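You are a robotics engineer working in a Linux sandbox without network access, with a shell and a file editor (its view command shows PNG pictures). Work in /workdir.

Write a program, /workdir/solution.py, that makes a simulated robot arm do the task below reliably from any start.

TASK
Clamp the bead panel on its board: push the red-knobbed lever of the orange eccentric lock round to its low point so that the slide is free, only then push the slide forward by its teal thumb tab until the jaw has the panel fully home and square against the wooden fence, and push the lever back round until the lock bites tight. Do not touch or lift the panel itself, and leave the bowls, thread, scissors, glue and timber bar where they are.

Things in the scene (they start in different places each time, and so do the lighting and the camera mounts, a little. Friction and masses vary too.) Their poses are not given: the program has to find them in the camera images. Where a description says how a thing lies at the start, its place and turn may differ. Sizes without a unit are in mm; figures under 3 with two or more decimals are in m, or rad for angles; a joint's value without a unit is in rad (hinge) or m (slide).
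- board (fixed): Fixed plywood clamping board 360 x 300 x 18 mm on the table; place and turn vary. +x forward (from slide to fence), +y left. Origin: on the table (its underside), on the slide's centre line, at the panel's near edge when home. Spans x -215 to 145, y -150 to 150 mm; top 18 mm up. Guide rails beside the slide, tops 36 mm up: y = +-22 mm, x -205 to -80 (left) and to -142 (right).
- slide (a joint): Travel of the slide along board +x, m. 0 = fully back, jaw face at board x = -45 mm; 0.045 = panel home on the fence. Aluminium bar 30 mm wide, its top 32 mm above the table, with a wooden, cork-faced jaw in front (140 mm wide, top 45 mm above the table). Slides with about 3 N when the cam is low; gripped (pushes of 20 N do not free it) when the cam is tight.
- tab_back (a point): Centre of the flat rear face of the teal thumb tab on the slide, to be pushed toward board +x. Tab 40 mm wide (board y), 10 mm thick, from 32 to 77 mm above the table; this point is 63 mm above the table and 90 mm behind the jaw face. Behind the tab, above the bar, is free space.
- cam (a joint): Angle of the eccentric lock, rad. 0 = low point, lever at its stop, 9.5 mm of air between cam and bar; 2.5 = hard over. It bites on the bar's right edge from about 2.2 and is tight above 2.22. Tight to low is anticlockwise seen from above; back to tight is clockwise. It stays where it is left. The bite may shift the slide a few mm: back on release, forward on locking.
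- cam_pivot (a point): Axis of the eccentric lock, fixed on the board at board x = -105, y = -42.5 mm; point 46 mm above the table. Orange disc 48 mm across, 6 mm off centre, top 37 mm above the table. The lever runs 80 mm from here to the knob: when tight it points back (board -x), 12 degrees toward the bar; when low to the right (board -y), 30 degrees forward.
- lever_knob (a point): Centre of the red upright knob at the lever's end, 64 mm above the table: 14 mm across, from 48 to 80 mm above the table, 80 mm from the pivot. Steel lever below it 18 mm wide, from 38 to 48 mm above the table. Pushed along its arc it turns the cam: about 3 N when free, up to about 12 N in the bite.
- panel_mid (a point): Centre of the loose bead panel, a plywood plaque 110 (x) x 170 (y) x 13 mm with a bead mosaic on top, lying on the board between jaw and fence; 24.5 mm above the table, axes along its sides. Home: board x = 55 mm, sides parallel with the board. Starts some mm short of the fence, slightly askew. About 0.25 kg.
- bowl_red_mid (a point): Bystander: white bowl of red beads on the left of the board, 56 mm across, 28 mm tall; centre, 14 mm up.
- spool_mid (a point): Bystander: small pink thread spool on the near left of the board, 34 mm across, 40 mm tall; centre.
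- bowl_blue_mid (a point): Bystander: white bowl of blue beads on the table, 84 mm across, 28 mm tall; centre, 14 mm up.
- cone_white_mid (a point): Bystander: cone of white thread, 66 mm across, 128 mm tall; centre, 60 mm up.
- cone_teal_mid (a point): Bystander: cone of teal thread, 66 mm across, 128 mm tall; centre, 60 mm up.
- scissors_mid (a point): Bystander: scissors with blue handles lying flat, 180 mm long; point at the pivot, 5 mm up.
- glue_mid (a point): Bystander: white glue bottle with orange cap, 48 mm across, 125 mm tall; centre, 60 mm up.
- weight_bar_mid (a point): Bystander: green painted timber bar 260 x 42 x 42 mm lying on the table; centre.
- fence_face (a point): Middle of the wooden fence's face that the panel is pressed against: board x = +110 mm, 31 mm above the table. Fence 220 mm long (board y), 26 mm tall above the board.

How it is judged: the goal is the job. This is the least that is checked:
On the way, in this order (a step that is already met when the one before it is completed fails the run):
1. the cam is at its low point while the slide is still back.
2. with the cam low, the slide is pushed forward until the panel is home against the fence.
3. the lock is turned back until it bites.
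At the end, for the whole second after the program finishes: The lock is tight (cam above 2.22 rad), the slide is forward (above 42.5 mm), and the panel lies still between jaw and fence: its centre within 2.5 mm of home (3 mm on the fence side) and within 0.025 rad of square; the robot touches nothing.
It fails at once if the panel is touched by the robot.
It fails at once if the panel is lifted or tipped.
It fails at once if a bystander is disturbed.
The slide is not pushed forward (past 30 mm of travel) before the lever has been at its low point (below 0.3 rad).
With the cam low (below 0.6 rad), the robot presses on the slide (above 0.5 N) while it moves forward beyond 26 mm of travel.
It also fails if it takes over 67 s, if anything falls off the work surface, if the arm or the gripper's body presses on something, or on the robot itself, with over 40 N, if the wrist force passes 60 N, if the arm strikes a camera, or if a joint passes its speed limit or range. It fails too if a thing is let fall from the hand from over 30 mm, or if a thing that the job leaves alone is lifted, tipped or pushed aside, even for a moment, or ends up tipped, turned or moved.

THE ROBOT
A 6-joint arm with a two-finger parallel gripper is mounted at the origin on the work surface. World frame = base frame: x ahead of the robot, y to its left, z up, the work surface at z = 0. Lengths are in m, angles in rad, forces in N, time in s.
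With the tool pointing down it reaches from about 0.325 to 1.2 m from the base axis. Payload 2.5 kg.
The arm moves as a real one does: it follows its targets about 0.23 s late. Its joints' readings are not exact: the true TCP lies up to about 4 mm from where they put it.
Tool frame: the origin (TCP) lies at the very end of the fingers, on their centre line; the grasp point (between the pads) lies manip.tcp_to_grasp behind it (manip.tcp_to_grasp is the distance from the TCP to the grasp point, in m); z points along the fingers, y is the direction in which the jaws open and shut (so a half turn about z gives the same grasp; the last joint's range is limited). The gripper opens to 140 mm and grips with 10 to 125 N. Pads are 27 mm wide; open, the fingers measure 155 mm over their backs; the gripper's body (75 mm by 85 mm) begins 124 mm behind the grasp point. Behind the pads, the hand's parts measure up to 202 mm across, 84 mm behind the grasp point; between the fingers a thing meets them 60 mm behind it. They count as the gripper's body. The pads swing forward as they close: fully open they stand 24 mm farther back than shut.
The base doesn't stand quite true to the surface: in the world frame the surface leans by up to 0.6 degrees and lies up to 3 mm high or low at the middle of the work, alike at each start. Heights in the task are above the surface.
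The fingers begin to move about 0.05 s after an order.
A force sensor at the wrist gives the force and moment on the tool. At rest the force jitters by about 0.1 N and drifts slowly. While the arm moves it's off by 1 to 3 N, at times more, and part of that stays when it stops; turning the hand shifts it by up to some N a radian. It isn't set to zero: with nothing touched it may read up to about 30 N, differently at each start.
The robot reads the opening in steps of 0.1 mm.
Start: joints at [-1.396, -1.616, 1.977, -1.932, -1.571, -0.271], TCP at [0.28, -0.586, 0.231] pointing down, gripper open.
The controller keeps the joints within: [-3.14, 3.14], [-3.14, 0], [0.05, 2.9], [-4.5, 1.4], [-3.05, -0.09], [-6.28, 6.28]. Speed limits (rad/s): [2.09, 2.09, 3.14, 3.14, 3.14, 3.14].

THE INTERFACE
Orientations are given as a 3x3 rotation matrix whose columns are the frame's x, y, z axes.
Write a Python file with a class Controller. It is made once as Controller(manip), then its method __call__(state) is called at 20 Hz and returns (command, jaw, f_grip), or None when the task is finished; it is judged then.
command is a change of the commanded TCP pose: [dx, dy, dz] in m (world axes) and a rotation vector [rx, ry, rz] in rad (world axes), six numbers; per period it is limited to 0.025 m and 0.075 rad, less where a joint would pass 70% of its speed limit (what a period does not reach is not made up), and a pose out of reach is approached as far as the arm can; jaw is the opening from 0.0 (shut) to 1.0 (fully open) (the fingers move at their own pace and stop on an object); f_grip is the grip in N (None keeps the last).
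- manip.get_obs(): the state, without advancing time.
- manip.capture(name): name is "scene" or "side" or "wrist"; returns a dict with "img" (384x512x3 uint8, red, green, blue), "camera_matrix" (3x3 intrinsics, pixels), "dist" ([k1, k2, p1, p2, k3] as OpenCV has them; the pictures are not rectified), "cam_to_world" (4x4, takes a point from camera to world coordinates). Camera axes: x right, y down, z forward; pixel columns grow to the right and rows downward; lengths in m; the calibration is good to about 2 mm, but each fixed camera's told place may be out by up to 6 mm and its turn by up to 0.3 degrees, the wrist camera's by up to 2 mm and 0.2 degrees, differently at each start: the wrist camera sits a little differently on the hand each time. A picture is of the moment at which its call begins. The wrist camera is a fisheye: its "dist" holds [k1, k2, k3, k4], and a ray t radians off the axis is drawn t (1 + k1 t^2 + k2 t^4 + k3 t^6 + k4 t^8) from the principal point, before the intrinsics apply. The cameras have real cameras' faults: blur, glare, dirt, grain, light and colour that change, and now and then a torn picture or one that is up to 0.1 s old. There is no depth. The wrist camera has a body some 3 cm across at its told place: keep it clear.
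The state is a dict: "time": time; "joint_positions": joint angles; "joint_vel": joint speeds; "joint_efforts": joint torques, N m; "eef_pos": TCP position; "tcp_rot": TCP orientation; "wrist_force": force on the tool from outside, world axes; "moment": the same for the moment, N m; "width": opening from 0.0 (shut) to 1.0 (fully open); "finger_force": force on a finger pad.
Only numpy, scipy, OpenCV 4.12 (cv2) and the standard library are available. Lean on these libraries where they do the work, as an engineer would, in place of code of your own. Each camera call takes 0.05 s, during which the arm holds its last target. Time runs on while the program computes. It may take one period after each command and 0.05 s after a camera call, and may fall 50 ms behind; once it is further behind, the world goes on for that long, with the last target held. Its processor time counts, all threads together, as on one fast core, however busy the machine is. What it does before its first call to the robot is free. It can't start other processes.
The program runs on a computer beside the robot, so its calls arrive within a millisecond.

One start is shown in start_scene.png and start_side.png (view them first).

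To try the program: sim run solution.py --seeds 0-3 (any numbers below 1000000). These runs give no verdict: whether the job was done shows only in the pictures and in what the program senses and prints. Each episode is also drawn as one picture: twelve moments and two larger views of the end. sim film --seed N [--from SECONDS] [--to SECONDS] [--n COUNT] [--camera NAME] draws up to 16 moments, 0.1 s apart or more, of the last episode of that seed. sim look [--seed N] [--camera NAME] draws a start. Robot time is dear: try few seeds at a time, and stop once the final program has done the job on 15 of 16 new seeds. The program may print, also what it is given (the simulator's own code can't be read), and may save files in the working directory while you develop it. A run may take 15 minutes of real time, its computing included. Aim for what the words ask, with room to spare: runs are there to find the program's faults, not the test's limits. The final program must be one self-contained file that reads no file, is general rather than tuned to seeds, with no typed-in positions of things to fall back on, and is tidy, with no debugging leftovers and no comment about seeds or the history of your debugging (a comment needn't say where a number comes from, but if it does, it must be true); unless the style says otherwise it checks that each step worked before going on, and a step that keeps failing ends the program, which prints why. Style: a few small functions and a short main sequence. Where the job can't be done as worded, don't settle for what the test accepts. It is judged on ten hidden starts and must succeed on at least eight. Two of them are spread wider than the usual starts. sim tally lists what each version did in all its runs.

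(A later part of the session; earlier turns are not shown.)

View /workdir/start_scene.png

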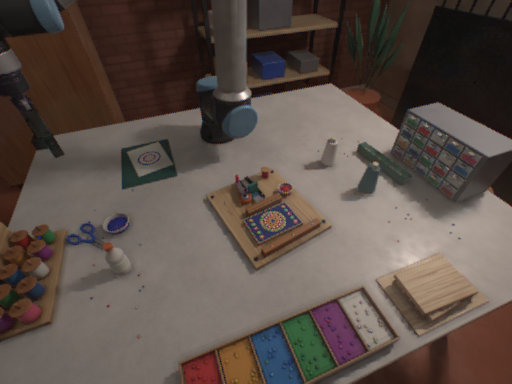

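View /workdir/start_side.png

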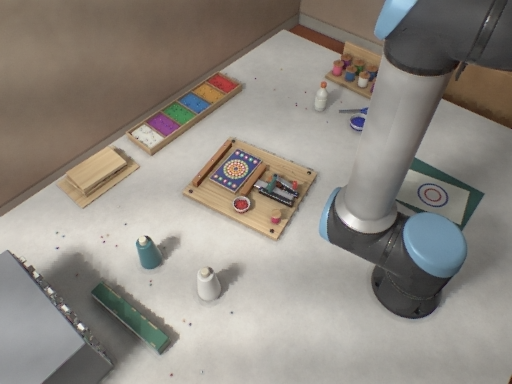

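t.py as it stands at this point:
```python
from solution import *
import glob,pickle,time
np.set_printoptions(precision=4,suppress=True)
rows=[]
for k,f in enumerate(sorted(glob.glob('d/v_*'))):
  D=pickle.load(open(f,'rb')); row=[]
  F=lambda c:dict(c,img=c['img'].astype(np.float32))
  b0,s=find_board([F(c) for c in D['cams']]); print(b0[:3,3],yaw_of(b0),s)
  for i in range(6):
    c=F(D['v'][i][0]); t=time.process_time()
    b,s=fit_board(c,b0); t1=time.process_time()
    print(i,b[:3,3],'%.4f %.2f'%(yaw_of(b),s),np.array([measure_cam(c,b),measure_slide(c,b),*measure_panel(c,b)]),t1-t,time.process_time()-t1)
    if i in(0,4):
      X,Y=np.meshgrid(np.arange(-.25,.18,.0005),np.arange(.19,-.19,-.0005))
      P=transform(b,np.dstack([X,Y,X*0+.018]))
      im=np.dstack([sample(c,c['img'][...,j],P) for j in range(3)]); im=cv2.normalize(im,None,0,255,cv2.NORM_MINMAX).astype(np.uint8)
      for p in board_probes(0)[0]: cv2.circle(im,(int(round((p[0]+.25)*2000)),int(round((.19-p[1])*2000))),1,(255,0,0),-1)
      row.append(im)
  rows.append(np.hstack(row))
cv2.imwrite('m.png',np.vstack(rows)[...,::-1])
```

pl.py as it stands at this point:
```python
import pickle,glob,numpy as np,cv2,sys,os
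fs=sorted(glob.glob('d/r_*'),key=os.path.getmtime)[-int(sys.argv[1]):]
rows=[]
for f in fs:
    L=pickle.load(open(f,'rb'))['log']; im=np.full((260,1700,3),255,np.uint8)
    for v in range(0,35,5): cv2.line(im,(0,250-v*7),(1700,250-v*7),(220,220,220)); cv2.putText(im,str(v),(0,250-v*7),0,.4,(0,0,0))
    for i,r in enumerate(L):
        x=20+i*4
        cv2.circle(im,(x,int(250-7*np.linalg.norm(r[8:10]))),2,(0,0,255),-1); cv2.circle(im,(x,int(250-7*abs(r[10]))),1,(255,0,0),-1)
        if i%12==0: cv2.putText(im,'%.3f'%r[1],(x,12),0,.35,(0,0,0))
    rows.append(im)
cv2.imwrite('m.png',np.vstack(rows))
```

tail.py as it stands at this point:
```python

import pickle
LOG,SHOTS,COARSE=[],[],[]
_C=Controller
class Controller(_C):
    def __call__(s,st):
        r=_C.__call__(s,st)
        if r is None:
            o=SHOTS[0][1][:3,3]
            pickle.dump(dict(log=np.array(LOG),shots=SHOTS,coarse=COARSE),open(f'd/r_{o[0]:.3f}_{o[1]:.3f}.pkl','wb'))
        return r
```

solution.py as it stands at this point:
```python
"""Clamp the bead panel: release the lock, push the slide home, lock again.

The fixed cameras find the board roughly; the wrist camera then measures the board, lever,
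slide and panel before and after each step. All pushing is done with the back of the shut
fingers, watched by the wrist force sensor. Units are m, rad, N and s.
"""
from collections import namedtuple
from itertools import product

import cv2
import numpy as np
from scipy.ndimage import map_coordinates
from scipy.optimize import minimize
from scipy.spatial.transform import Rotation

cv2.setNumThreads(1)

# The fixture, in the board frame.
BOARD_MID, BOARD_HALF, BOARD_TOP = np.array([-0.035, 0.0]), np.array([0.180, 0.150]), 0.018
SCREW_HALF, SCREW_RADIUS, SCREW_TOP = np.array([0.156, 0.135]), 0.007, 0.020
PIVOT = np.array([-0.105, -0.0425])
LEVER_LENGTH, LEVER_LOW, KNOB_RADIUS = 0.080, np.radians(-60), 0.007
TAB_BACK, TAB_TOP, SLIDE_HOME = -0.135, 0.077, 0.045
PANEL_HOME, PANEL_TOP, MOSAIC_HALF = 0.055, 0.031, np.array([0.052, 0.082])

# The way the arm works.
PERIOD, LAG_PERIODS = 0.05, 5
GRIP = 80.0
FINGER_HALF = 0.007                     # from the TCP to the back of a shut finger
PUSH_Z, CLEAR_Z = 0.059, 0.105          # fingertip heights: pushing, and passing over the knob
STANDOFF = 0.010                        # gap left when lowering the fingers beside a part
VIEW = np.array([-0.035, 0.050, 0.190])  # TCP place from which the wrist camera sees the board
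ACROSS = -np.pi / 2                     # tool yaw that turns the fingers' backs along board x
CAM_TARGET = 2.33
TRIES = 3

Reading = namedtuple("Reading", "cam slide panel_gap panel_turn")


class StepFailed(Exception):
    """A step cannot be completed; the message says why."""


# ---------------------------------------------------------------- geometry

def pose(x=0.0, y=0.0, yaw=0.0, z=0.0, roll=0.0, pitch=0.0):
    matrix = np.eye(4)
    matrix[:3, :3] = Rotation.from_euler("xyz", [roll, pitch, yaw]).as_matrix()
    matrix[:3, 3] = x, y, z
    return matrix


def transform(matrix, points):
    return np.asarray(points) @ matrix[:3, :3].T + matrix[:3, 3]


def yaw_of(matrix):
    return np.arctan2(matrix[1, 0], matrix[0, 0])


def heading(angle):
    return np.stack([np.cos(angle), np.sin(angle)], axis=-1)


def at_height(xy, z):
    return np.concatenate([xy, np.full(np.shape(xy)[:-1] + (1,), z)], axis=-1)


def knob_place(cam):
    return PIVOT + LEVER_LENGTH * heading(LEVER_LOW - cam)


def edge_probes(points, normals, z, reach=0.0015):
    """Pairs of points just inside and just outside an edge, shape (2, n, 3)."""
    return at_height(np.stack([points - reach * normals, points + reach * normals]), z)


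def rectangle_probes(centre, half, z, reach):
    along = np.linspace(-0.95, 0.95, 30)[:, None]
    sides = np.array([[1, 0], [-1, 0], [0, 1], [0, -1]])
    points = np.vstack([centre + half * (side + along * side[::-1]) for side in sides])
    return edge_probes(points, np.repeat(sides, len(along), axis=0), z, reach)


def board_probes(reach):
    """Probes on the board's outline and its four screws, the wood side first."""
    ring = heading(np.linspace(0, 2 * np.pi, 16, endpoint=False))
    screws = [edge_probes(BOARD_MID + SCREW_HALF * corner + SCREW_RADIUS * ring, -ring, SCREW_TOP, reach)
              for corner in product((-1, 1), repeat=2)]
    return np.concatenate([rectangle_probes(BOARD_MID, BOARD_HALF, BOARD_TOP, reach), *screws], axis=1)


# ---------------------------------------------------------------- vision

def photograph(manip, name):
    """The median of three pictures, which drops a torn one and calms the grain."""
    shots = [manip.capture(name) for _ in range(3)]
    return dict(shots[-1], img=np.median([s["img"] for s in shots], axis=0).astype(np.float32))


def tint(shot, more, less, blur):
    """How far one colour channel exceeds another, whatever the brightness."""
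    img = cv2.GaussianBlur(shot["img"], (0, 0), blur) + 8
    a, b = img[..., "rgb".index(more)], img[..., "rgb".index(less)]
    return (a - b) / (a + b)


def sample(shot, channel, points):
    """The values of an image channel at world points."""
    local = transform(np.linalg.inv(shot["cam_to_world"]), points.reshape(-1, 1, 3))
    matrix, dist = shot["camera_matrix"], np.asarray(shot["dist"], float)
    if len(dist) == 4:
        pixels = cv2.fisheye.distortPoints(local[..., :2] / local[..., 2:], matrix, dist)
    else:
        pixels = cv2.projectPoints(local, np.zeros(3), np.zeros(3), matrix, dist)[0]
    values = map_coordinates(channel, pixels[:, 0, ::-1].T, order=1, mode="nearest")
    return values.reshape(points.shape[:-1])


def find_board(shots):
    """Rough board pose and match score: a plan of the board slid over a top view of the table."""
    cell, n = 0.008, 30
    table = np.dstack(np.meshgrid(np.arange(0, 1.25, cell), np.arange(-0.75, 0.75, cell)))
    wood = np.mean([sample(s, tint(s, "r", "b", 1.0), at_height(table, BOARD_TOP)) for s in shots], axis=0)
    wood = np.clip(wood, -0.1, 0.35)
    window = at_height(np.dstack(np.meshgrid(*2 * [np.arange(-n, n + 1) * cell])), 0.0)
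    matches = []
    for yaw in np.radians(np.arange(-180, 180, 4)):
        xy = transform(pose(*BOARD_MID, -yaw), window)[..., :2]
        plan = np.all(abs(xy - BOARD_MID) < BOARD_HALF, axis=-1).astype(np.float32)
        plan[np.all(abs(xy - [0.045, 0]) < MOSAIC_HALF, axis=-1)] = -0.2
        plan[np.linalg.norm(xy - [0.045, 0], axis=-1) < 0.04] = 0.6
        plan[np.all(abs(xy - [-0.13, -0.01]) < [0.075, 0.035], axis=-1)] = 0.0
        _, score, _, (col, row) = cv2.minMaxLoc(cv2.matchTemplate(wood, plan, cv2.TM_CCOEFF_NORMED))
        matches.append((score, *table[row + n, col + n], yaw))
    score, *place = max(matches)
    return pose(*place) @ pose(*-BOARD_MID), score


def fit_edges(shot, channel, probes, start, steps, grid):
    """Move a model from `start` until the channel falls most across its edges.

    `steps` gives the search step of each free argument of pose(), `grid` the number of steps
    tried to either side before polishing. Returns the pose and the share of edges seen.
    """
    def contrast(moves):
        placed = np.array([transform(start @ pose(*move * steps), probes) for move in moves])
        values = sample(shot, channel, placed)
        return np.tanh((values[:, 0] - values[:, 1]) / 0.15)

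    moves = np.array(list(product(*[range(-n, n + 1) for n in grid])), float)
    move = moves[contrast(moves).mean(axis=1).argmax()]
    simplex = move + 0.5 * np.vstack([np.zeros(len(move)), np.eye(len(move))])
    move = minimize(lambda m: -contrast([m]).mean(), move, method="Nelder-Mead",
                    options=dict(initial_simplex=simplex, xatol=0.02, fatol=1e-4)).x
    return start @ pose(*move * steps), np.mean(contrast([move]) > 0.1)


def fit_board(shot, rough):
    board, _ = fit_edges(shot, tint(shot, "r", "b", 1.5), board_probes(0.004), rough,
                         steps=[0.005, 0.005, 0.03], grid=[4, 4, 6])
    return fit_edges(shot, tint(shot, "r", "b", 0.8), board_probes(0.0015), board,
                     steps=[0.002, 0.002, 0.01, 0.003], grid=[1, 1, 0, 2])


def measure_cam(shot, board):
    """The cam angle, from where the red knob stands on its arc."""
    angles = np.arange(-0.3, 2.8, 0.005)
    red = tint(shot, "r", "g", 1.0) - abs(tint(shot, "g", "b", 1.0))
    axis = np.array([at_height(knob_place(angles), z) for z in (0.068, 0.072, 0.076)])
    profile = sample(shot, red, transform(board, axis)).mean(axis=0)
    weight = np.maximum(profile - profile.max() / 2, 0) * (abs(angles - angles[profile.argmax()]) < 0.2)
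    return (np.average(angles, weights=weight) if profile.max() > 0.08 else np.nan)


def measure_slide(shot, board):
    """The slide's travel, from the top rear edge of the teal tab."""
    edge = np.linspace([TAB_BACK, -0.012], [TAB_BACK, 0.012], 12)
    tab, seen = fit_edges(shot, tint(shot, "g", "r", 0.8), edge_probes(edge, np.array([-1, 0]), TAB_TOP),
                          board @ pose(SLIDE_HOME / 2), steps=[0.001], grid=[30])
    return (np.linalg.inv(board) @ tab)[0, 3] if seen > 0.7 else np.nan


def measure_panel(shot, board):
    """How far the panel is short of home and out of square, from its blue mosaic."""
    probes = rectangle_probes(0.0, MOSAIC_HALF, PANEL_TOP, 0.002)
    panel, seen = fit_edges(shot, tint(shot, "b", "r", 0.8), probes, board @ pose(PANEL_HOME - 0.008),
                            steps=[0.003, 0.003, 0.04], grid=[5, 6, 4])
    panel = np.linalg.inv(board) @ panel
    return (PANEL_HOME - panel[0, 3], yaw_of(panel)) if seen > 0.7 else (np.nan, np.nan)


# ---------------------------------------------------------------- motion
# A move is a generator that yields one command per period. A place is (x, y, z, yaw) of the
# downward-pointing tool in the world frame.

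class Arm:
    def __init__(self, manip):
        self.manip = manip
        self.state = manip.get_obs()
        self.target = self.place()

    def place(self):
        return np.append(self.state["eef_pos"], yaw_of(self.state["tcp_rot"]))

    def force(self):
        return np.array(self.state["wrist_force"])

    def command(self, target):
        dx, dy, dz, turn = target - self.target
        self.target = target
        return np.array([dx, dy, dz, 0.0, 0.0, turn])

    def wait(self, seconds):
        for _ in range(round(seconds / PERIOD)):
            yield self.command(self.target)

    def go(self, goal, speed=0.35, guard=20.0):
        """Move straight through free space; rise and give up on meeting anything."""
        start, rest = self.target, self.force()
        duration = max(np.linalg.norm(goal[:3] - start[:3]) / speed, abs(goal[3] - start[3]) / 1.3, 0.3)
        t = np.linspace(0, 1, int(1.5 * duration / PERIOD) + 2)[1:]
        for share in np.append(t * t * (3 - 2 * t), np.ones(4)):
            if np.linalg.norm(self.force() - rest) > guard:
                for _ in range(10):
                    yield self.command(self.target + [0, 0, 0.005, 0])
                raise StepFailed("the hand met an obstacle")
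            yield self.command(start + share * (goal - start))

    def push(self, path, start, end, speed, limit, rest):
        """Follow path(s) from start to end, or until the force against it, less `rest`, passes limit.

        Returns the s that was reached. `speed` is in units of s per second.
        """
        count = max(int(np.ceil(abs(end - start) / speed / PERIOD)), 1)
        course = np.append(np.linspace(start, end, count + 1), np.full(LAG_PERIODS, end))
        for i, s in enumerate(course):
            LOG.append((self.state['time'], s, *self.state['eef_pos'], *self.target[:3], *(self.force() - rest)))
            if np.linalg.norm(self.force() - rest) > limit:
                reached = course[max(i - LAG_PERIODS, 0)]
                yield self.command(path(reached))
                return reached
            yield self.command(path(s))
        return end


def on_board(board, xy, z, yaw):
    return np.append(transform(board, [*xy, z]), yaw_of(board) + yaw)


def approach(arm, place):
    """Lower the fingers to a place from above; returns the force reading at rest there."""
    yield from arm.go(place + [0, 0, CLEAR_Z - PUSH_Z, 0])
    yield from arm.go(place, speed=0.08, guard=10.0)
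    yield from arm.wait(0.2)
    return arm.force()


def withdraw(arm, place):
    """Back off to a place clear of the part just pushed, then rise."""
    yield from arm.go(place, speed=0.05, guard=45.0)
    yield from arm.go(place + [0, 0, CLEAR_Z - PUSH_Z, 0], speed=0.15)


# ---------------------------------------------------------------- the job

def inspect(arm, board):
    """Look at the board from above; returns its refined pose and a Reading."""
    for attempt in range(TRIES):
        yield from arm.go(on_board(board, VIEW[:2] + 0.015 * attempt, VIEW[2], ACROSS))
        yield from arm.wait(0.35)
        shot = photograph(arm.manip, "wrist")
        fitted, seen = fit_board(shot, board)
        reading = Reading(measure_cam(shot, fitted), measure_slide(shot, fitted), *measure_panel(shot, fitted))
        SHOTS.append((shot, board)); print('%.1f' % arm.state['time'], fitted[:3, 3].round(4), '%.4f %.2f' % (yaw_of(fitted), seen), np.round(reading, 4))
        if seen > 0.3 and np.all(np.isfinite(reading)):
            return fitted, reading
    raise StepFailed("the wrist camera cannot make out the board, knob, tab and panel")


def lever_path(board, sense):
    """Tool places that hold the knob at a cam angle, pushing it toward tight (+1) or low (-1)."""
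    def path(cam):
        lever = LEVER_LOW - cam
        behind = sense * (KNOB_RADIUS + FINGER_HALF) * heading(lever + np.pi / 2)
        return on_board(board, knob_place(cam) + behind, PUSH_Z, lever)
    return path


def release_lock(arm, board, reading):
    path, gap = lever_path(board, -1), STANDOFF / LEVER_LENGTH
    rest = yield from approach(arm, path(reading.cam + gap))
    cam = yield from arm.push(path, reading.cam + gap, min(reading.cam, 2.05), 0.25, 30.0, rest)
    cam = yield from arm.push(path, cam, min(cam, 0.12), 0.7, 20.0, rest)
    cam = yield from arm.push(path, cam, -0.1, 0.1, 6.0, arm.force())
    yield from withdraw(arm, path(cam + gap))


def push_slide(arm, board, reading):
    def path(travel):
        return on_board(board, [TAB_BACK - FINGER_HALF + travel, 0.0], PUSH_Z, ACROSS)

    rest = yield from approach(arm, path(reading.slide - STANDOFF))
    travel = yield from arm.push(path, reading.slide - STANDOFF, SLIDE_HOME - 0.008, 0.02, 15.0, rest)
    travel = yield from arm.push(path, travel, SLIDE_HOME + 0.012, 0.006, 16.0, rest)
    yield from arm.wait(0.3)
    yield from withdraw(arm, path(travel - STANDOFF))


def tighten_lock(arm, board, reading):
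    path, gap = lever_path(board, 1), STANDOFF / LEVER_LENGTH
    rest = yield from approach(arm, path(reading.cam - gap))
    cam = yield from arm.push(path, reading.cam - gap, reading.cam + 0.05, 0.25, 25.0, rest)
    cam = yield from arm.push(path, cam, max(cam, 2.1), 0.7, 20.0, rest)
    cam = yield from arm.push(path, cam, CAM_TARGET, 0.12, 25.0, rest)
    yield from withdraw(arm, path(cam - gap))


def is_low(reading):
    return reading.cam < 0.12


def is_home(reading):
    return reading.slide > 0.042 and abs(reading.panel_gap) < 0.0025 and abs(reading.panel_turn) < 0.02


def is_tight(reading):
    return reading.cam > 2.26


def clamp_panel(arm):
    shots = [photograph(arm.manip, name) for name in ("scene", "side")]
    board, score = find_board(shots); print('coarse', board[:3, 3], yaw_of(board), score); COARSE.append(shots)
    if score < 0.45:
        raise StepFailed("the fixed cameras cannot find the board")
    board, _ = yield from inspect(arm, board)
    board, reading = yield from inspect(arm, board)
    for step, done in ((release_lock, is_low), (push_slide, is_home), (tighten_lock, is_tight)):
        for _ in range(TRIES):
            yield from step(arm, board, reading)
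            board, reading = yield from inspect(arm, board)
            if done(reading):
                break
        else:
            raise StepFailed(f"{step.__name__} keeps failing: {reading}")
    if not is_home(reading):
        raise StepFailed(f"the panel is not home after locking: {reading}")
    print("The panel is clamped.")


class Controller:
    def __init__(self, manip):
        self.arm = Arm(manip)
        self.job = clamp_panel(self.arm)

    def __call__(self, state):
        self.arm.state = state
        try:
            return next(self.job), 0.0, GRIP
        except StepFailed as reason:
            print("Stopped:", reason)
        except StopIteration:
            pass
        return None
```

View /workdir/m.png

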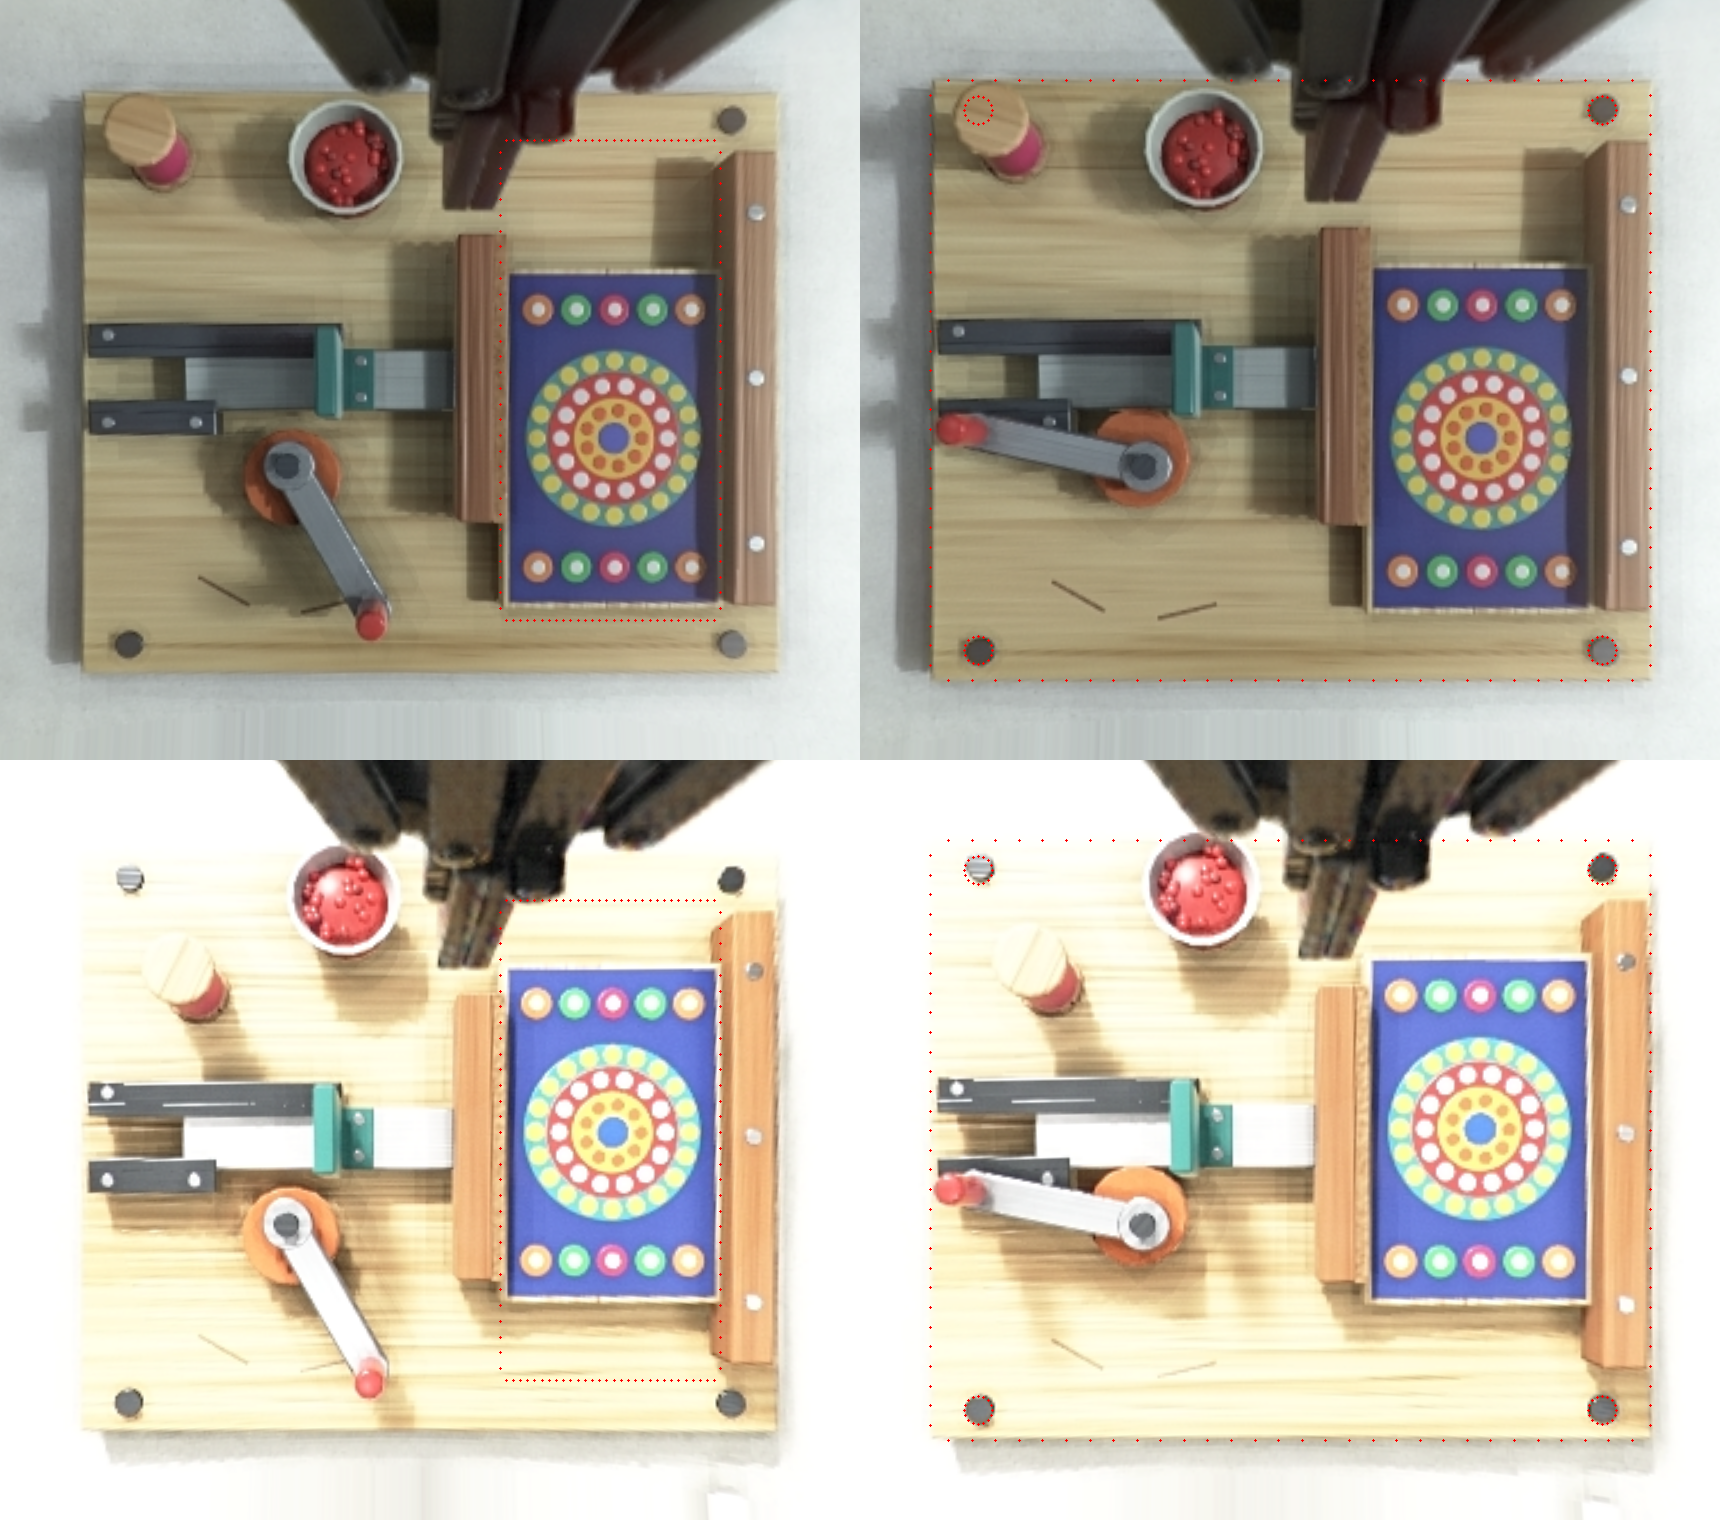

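```bash
cd /workdir; python3 - <<'E'
s=open('solution.py').read()
s=s.replace('''def sample(shot, channel''','''def woodiness(shot, blur):
    """High on the yellow plywood; low on the grey table and lower on the dark screws."""
    brightness = cv2.GaussianBlur(shot["img"].mean(axis=2), (0, 0), blur) + 8
    return tint(shot, "r", "b", blur) + 0.15 * np.log(brightness)


def sample(shot, channel''')
s=s.replace("def fit_edges(shot, channel, probes, start, steps, grid):","def fit_edges(shot, channel, probes, start, steps, grid, full):")
s=s.replace('''    tried to either side before polishing. Returns the pose and the share of edges seen.''','''    tried to either side before polishing, `full` the fall beyond which an edge counts no more.
    Returns the pose and the share of the edges that is seen there.''')
s=s.replace("/ 0.15)","/ full)")
s=s.replace('''fit_edges(shot, tint(shot, "r", "b", 1.5), board_probes(0.004), rough,
                         steps=[0.005, 0.005, 0.03], grid=[4, 4, 6])''','''fit_edges(shot, woodiness(shot, 1.5), board_probes(0.004), rough,
                         steps=[0.005, 0.005, 0.03], grid=[5, 5, 7], full=0.15)''')
s=s.replace('''tint(shot, "r", "b", 0.8), board_probes(0.0015), board,
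                     steps=[0.002, 0.002, 0.01, 0.003], grid=[1, 1, 0, 2])''','''woodiness(shot, 0.8), board_probes(0.0015), board,
                     steps=[0.002, 0.002, 0.01, 0.003], grid=[1, 1, 0, 2], full=0.2)''')
s=s.replace("grid=[30])","grid=[30], full=0.5)").replace("grid=[5, 6, 4])","grid=[6, 12, 5], full=0.6)").replace("PANEL_TOP, 0.002)","PANEL_TOP, 0.0015)")
s=s.replace("PANEL_HOME - 0.008),","PANEL_HOME - 0.012),")
open('solution.py','w').write(s)
E
cat > t3.py <<'E'
from solution import *
import glob,pickle,time,sys,os
np.set_printoptions(precision=4,suppress=True)
for k,f in enumerate(sorted(glob.glob('d/r_*'),key=os.path.getmtime)):
  D=pickle.load(open(f,'rb')); print(f)
  for c,b0 in D['shots']:
    t=time.process_time(); b,s=fit_board(c,b0)
    print(b[:3,3],'%.4f %.2f'%(yaw_of(b),s),np.array([measure_cam(c,b),measure_slide(c,b),*measure_panel(c,b)]),'%.2f'%(time.process_time()-t))
E
python3 t3.py; python3 t.py
```

```text
d/r_0.586_-0.144.pkl
[ 0.5951 -0.1491  0.0007] -0.2896 0.76 [ 2.2985  0.0173  0.0153 -0.0622] 0.51
[ 0.5948 -0.1491  0.0006] -0.2895 0.75 [ 2.2986  0.0177  0.015  -0.0628] 0.43
[ 0.5948 -0.149   0.0008] -0.2896 0.73 [-0.008   0.0159  0.0149 -0.0631] 0.43
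[ 0.5949 -0.149   0.0009] -0.2897 0.75 [-0.0066  0.0457 -0.0011 -0.0024] 0.43
[ 0.5949 -0.1491  0.0007] -0.2891 0.74 [ 2.3071  0.0457 -0.0011 -0.0021] 0.44
d/r_0.571_0.167.pkl
[0.5781 0.1795 0.0001] 0.2696 0.85 [ 2.286   0.0098  0.0195 -0.1303] 0.49
[0.5781 0.1798 0.0005] 0.2695 0.88 [ 2.2845  0.0099  0.0197 -0.1322] 0.44
[0.578  0.1798 0.0005] 0.2692 0.88 [-0.0081  0.0085  0.0197 -0.1307] 0.44
[0.578  0.1798 0.0006] 0.2696 0.89 [-0.0082  0.0455 -0.0016  0.0003] 0.42
[0.5781 0.1798 0.0005] 0.2697 0.88 [ 2.3096  0.0455 -0.0015 -0.0019] 0.47
[0.5707 0.1669 0.    ] 0.13962634015954636 0.7583829760551453
0 [0.5749 0.1812 0.    ] 0.2689 0.77 [ 2.2872  0.01    0.0194 -0.1307] 0.207730878 0.27065817300000017
1 [ 0.5754  0.1816 -0.0006] 0.2704 0.60 [ 2.2856  0.0099  0.0192 -0.1349] 0.19528732700000018 0.2536700889999999
2 [ 0.5748  0.1818 -0.0017] 0.2724 0.54 [ 2.2848  0.01    0.0189 -0.1348] 0.19785408900000023 0.255247684
3 [ 0.5754  0.1823 -0.0012] 0.2735 0.57 [2.2843 0.0102    nan    nan] 0.24882875399999982 0.3175626030000003
4 [ 0.5741  0.1794 -0.0002] 0.2686 0.73 [ 2.3437  0.0098  0.0195 -0.1277] 0.23262757899999986 0.32408743100000015
5 [ 0.5788  0.1802 -0.0008] 0.2699 0.53 [ 2.2967  0.0092  0.0193 -0.1325] 0.2267621860000002 0.3160440480000002
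[ 0.5856 -0.1436  0.    ] -0.27925268031909267 0.828093945980072
0 [ 0.5936 -0.1476  0.0009] -0.2908 0.67 [ 2.2899  0.0181  0.0152 -0.0604] 0.22567866400000014 0.3096530350000002
1 [ 0.5942 -0.1483  0.0013] -0.2921 0.36 [ 2.2949  0.0178  0.015  -0.0597] 0.2581900820000005 0.30835488700000013
2 [ 0.5944 -0.1482  0.0015] -0.2924 0.42 [ 2.291   0.017   0.0155 -0.0548] 0.2395469349999999 0.3267382080000001
3 [ 0.5951 -0.1487  0.0011] -0.2935 0.42 [2.2986 0.0167    nan    nan] 0.18506162400000026 0.19922971300000025
4 [ 0.5943 -0.1483 -0.0008] -0.2920 0.45 [ 2.3661  0.0168  0.0145 -0.0587] 0.17319432000000035 0.21377110899999963
5 [ 0.5957 -0.1487  0.0002] -0.2884 0.49 [ 2.3081  0.0043  0.0146 -0.0655] 0.15696034099999956 0.20804836000000115
```

```bash
cd /workdir; python3 - <<'E'
import re
s=open('solution.py').read()
s=re.sub(r"            LOG.append.*\n","",s)
s=re.sub(r"        SHOTS.append.*\n","",s)
s=re.sub(r"; print\('coarse'.*\n","\n",s)
a=s.index("# ---------------------------------------------------------------- motion")
s=s[:a]+'''# ---------------------------------------------------------------- motion
# A move is a generator that yields one command per period. A place is (x, y, z, yaw) of the
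# downward-pointing tool in the world frame.

class Arm:
    def __init__(self, manip):
        self.manip = manip
        self.state = manip.get_obs()
        self.target = np.append(self.state["eef_pos"], yaw_of(self.state["tcp_rot"]))

    def force(self):
        return np.array(self.state["wrist_force"])

    def command(self, target):
        dx, dy, dz, turn = target - self.target
        self.target = target
        return np.array([dx, dy, dz, 0.0, 0.0, turn])

    def settle(self):
        """Come to rest, and count further moves from where the arm really is."""
        for _ in range(7):
            yield self.command(self.target)
        self.target = np.append(self.state["eef_pos"], self.target[3])

    def go(self, goal, speed=0.35, guard=20.0):
        """Move straight through free space; rise and give up on meeting anything."""
        start, rest = self.target, self.force()
        duration = max(np.linalg.norm(goal[:3] - start[:3]) / speed, abs(goal[3] - start[3]) / TURN_SPEED, 0.3)
        t = np.linspace(0, 1, int(1.5 * duration / PERIOD) + 2)[1:]
        for share in np.append(t * t * (3 - 2 * t), np.ones(LAG_PERIODS)):
            if np.linalg.norm(self.force() - rest) > guard:
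                for _ in range(10):
                    yield self.command(self.target + [0, 0, 0.005, 0])
                raise StepFailed("the hand met an obstacle")
            yield self.command(start + share * (goal - start))

    def push(self, path, start, end, speed, limit, rest):
        """Follow path(s) from start to end, or until the force differs from `rest` by `limit`.

        `speed` is in units of s per second. Returns the s that was reached.
        """
        count = int(abs(end - start) / speed / PERIOD) + 2
        course = np.append(np.linspace(start, end, count), np.full(LAG_PERIODS, end))
        for i, s in enumerate(course):
            if np.linalg.norm(self.force() - rest) > limit:
                reached = course[max(i - LAG_PERIODS, 0)]
                yield self.command(path(reached))
                return reached
            yield self.command(path(s))
        return end


def on_board(board, xy, z, yaw):
    return np.append(transform(board, [*xy, z]), yaw_of(board) + yaw)


def approach(arm, place):
    """Lower the fingers to a place from above; returns the force reading at rest there."""
    yield from arm.go(place + LIFT)
    yield from arm.go(place, speed=0.08, guard=10.0)
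    yield from arm.settle()
    return arm.force()


def withdraw(arm, place):
    """Back off to a place clear of the part just pushed, then rise."""
    yield from arm.go(place, speed=0.05, guard=45.0)
    yield from arm.go(place + LIFT, speed=0.15)


# ---------------------------------------------------------------- the job

def locate(manip):
    """The board's rough pose, from the two fixed cameras."""
    for _ in range(TRIES):
        board, score = find_board([photograph(manip, name) for name in ("scene", "side")])
        if score > 0.45:
            return board
    raise StepFailed("the fixed cameras cannot find the board")


def inspect(arm, board):
    """Look at the board from above; returns its refined pose and a Reading."""
    for attempt in range(TRIES):
        yield from arm.go(on_board(board, VIEW_PLACE + 0.015 * attempt, VIEW_Z, ACROSS))
        yield from arm.settle()
        shot = photograph(arm.manip, "wrist")
        fitted, seen = fit_board(shot, board)
        reading = Reading(measure_cam(shot, fitted), measure_slide(shot, fitted), *measure_panel(shot, fitted))
        if seen > 0.4 and np.all(np.isfinite(reading)):
            return fitted, reading
    raise StepFailed("the wrist camera cannot make out the board, knob, tab and panel")


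def lever_path(board, sense):
    """Tool places that hold the knob at a cam angle, pushing it toward tight (+1) or low (-1)."""
    def path(cam):
        lever = LEVER_LOW - cam
        behind = sense * (KNOB_RADIUS + FINGER_HALF) * heading(lever + np.pi / 2)
        return on_board(board, knob_place(cam) + behind, PUSH_Z, lever)
    return path


def release_lock(arm, board, reading):
    """Ease the lever out of the bite, swing it round, and creep until its stop is felt."""
    path, gap = lever_path(board, -1), STANDOFF / LEVER_LENGTH
    rest = yield from approach(arm, path(reading.cam + gap))
    cam = yield from arm.push(path, reading.cam + gap, min(reading.cam, CAM_FREE), 0.25, 30.0, rest)
    cam = yield from arm.push(path, cam, min(cam, 0.12), 0.7, 20.0, rest)
    cam = yield from arm.push(path, cam, -0.1, 0.1, 6.0, arm.force())
    yield from withdraw(arm, path(cam + gap))


def push_slide(arm, board, reading):
    """Push the tab most of the way, then creep until the panel is felt against the fence."""
    def path(travel):
        return on_board(board, [TAB_BACK - FINGER_HALF + travel, 0.0], PUSH_Z, ACROSS)

    rest = yield from approach(arm, path(reading.slide - STANDOFF))
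    travel = yield from arm.push(path, reading.slide - STANDOFF, SLIDE_HOME - 0.008, 0.02, 15.0, rest)
    travel = yield from arm.push(path, travel, SLIDE_HOME + 0.010, 0.004, 15.0, rest)
    yield from withdraw(arm, path(travel - STANDOFF))


def tighten_lock(arm, board, reading):
    """Meet the knob gently, swing it round, and creep until the bite is felt."""
    path, gap = lever_path(board, 1), STANDOFF / LEVER_LENGTH
    rest = yield from approach(arm, path(reading.cam - gap))
    cam = yield from arm.push(path, reading.cam - gap, reading.cam + 0.05, 0.25, 25.0, rest)
    cam = yield from arm.push(path, cam, max(cam, CAM_FREE), 0.7, 20.0, rest)
    cam = yield from arm.push(path, cam, CAM_FARTHEST, 0.12, 10.0, arm.force())
    yield from withdraw(arm, path(cam - gap))


def is_low(reading):
    return reading.cam < 0.1


def is_home(reading):
    return reading.slide > 0.043 and reading.panel_gap < 0.0015 and abs(reading.panel_turn) < 0.018


def is_tight(reading):
    return reading.cam > 2.26


def clamp_panel(arm):
    board, _ = yield from inspect(arm, locate(arm.manip))
    board, reading = yield from inspect(arm, board)
    for step, done in ((release_lock, is_low), (push_slide, is_home), (tighten_lock, is_tight)):
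        for _ in range(TRIES):
            yield from step(arm, board, reading)
            board, reading = yield from inspect(arm, board)
            print(f"{step.__name__}: {describe(reading)}")
            if done(reading):
                break
        else:
            raise StepFailed(f"{step.__name__} failed {TRIES} times")
    if not is_home(reading):
        raise StepFailed("the panel is no longer home after locking")
    print("The panel is clamped.")


def describe(reading):
    return (f"cam {reading.cam:.3f} rad, slide {1000 * reading.slide:.1f} mm, "
            f"panel {1000 * reading.panel_gap:.1f} mm short and {reading.panel_turn:.3f} rad askew")


'''+s[s.index("class Controller"):]
a=s.index("# The way the arm works."); b=s.index("Reading = ")
s=s[:a]+'''# The way the arm works.
PERIOD, LAG_PERIODS = 0.05, 5
TURN_SPEED, GRIP = 1.3, 80.0
FINGER_HALF = 0.007                     # from the TCP to the back of a shut finger
PUSH_Z = 0.059                          # fingertip height: above the lever, below the tab's top
LIFT = np.array([0, 0, 0.046, 0])       # from there to well above the knob
STANDOFF = 0.010                        # gap left when lowering the fingers beside a part
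VIEW_PLACE, VIEW_Z = np.array([-0.035, 0.050]), 0.190  # the wrist camera sees the whole board
ACROSS = -np.pi / 2                     # tool yaw that turns the fingers' backs along board x
CAM_FREE, CAM_FARTHEST = 2.08, 2.40     # short of the bite; well into it but short of hard over
TRIES = 3

'''+s[b:]
s=s.replace("return (np.average(angles, weights=weight) if profile.max() > 0.08 else np.nan)","return np.average(angles, weights=weight) if profile.max() > 0.08 else np.nan")
open('solution.py','w').write(s)
E
cat > tail.py <<'E'

import pickle
LOG,SHOTS,COARSE=[],[],[]
_fb,_fd,_push,_C=fit_board,find_board,Arm.push,Controller
def fit_board(shot,b):
    r=_fb(shot,b); SHOTS.append((shot,b))
    if len(SHOTS)<3: print(r[0][:3,3].round(4),'%.3f seen %.2f'%(yaw_of(r[0]),r[1]),np.round([measure_cam(shot,r[0]),measure_slide(shot,r[0]),*measure_panel(shot,r[0])],4))
    return r
def find_board(s):
    r=_fd(s); COARSE.append(s); print('coarse',r[0][:2,3].round(4),'%.3f score %.2f'%(yaw_of(r[0]),r[1])); return r
def push(self,path,*a):
    def p(s):
        LOG.append((self.state['time'],s,*self.state['eef_pos'],*self.target[:3],*(self.force()-a[-1]))); return path(s)
    return _push(self,p,*a)
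Arm.push=push
class Controller(_C):
    def __call__(s,st):
        r=_C.__call__(s,st)
        if r is None:
            o=SHOTS[0][1][:3,3]
            pickle.dump(dict(log=np.array(LOG),shots=SHOTS,coarse=COARSE),open(f'd/r_{o[0]:.3f}_{o[1]:.3f}.pkl','wb'))
        return r
E
cat solution.py tail.py > dev.py; sim run dev.py --seeds 2-7; python3 pl.py 6
```

View /workdir/m.png

```text
seed 2: ran (45.56 s, 1.86 s of it while the program computed)
  peaks (forces smoothed over 0.04 s; joint_speed as a share of its limit): {'wrist_N': 22.32, 'joint_speed': 0.5}
  printed:
    coarse [0.6342 0.0027] -0.209 score 0.80
    [ 6.274e-01 -6.700e-03  3.000e-04] -0.246 seen 0.86 [ 2.3035  0.0192  0.0105 -0.0632]
    [ 6.275e-01 -6.700e-03  1.000e-04] -0.246 seen 0.86 [ 2.3061  0.0193  0.0104 -0.064 ]
    release_lock: cam -0.008 rad, slide 17.5 mm, panel 10.3 mm short and -0.064 rad askew
    push_slide: cam -0.008 rad, slide 46.3 mm, panel -1.5 mm short and -0.003 rad askew
    tighten_lock: cam 2.338 rad, slide 46.1 mm, panel -1.4 mm short and -0.003 rad askew
    The panel is clamped.
seed 3: ran (45.0 s, 1.55 s of it while the program computed)
  peaks (forces smoothed over 0.04 s; joint_speed as a share of its limit): {'wrist_N': 22.27, 'joint_speed': 0.49}
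  printed:
    coarse [ 0.595 -0.054] 0.000 score 0.83
    [ 0.5929 -0.0547  0.0011] 0.048 seen 0.90 [ 2.289   0.0121  0.0124 -0.0302]
    [ 0.5929 -0.0547  0.0011] 0.049 seen 0.90 [ 2.2918  0.012   0.0125 -0.0313]
    release_lock: cam -0.006 rad, slide 10.1 mm, panel 12.4 mm short and -0.032 rad askew
    push_slide: cam -0.006 rad, slide 46.0 mm, panel -1.0 mm short and -0.001 rad askew
    tighten_lock: cam 2.329 rad, slide 45.9 mm, panel -1.0 mm short and -0.002 rad askew
    The panel is clamped.
seed 4: ran (45.82 s, 1.97 s of it while the program computed)
  peaks (forces smoothed over 0.04 s; joint_speed as a share of its limit): {'wrist_N': 18.29, 'joint_speed': 0.49}
  printed:
    coarse [0.6496 0.0724] -0.279 score 0.83
    [ 0.654   0.0666 -0.0017] -0.249 seen 0.88 [ 2.3169  0.0187  0.0084 -0.0303]
    [ 0.6541  0.0665 -0.0018] -0.249 seen 0.87 [ 2.3186  0.0185  0.0085 -0.0314]
    release_lock: cam -0.005 rad, slide 16.8 mm, panel 8.5 mm short and -0.031 rad askew
    push_slide: cam -0.006 rad, slide 46.1 mm, panel -1.2 mm short and -0.002 rad askew
    tighten_lock: cam 2.324 rad, slide 46.1 mm, panel -1.1 mm short and -0.003 rad askew
    The panel is clamped.
seed 5: ran (46.46 s, 1.66 s of it while the program computed)
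  peaks (forces smoothed over 0.04 s; joint_speed as a share of its limit): {'wrist_N': 21.81, 'joint_speed': 0.49}
  printed:
    coarse [0.6427 0.1891] -0.140 score 0.80
    [ 0.6395  0.1806 -0.0007] -0.130 seen 0.86 [ 2.2947  0.0131  0.0122 -0.0409]
    [ 0.6396  0.1804 -0.0009] -0.129 seen 0.84 [ 2.2984  0.0131  0.0121 -0.0418]
    release_lock: cam -0.011 rad, slide 11.4 mm, panel 12.0 mm short and -0.043 rad askew
    push_slide: cam -0.010 rad, slide 46.0 mm, panel -2.0 mm short and -0.000 rad askew
    tighten_lock: cam 2.307 rad, slide 45.9 mm, panel -1.9 mm short and 0.000 rad askew
    The panel is clamped.
seed 6: ran (45.45 s, 1.95 s of it while the program computed)
  peaks (forces smoothed over 0.04 s; joint_speed as a share of its limit): {'wrist_N': 22.29, 'joint_speed': 0.48}
  printed:
    coarse [ 0.6429 -0.1444] -0.070 score 0.84
    [ 0.6361 -0.1446  0.0015] -0.074 seen 0.85 [ 2.2757  0.0096  0.0058 -0.018 ]
    [ 0.6362 -0.1446  0.0015] -0.074 seen 0.85 [ 2.2776  0.0099  0.0059 -0.0168]
    release_lock: cam -0.005 rad, slide 8.3 mm, panel 5.8 mm short and -0.016 rad askew
    push_slide: cam -0.005 rad, slide 46.1 mm, panel -1.3 mm short and -0.003 rad askew
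    tighten_lock: cam 2.320 rad, slide 46.1 mm, panel -1.2 mm short and -0.004 rad askew
    The panel is clamped.
seed 7: ran (45.18 s, 1.57 s of it while the program computed)
  peaks (forces smoothed over 0.04 s; joint_speed as a share of its limit): {'wrist_N': 22.07, 'joint_speed': 0.5}
  printed:
    coarse [0.5787 0.1811] -0.140 score 0.80
    [5.755e-01 1.704e-01 2.000e-04] -0.164 seen 0.95 [2.3018 0.0191 0.0107 0.03  ]
    [0.5754 0.1704 0.    ] -0.164 seen 0.97 [2.3056 0.0193 0.0106 0.0288]
    release_lock: cam -0.006 rad, slide 17.4 mm, panel 10.5 mm short and 0.029 rad askew
    push_slide: cam -0.005 rad, slide 46.1 mm, panel -1.2 mm short and -0.001 rad askew
    tighten_lock: cam 2.305 rad, slide 46.1 mm, panel -1.2 mm short and -0.001 rad askew
    The panel is clamped.
seed 2 drawn, picture: /workdir/pics/film_11_2.png
seed 3 drawn, picture: /workdir/pics/film_11_3.png
seed 4 drawn, picture: /workdir/pics/film_11_4.png
seed 5 drawn, picture: /workdir/pics/film_11_5.png
seed 6 drawn, picture: /workdir/pics/film_11_6.png
seed 7 drawn, picture: /workdir/pics/film_11_7.png
6 run
```

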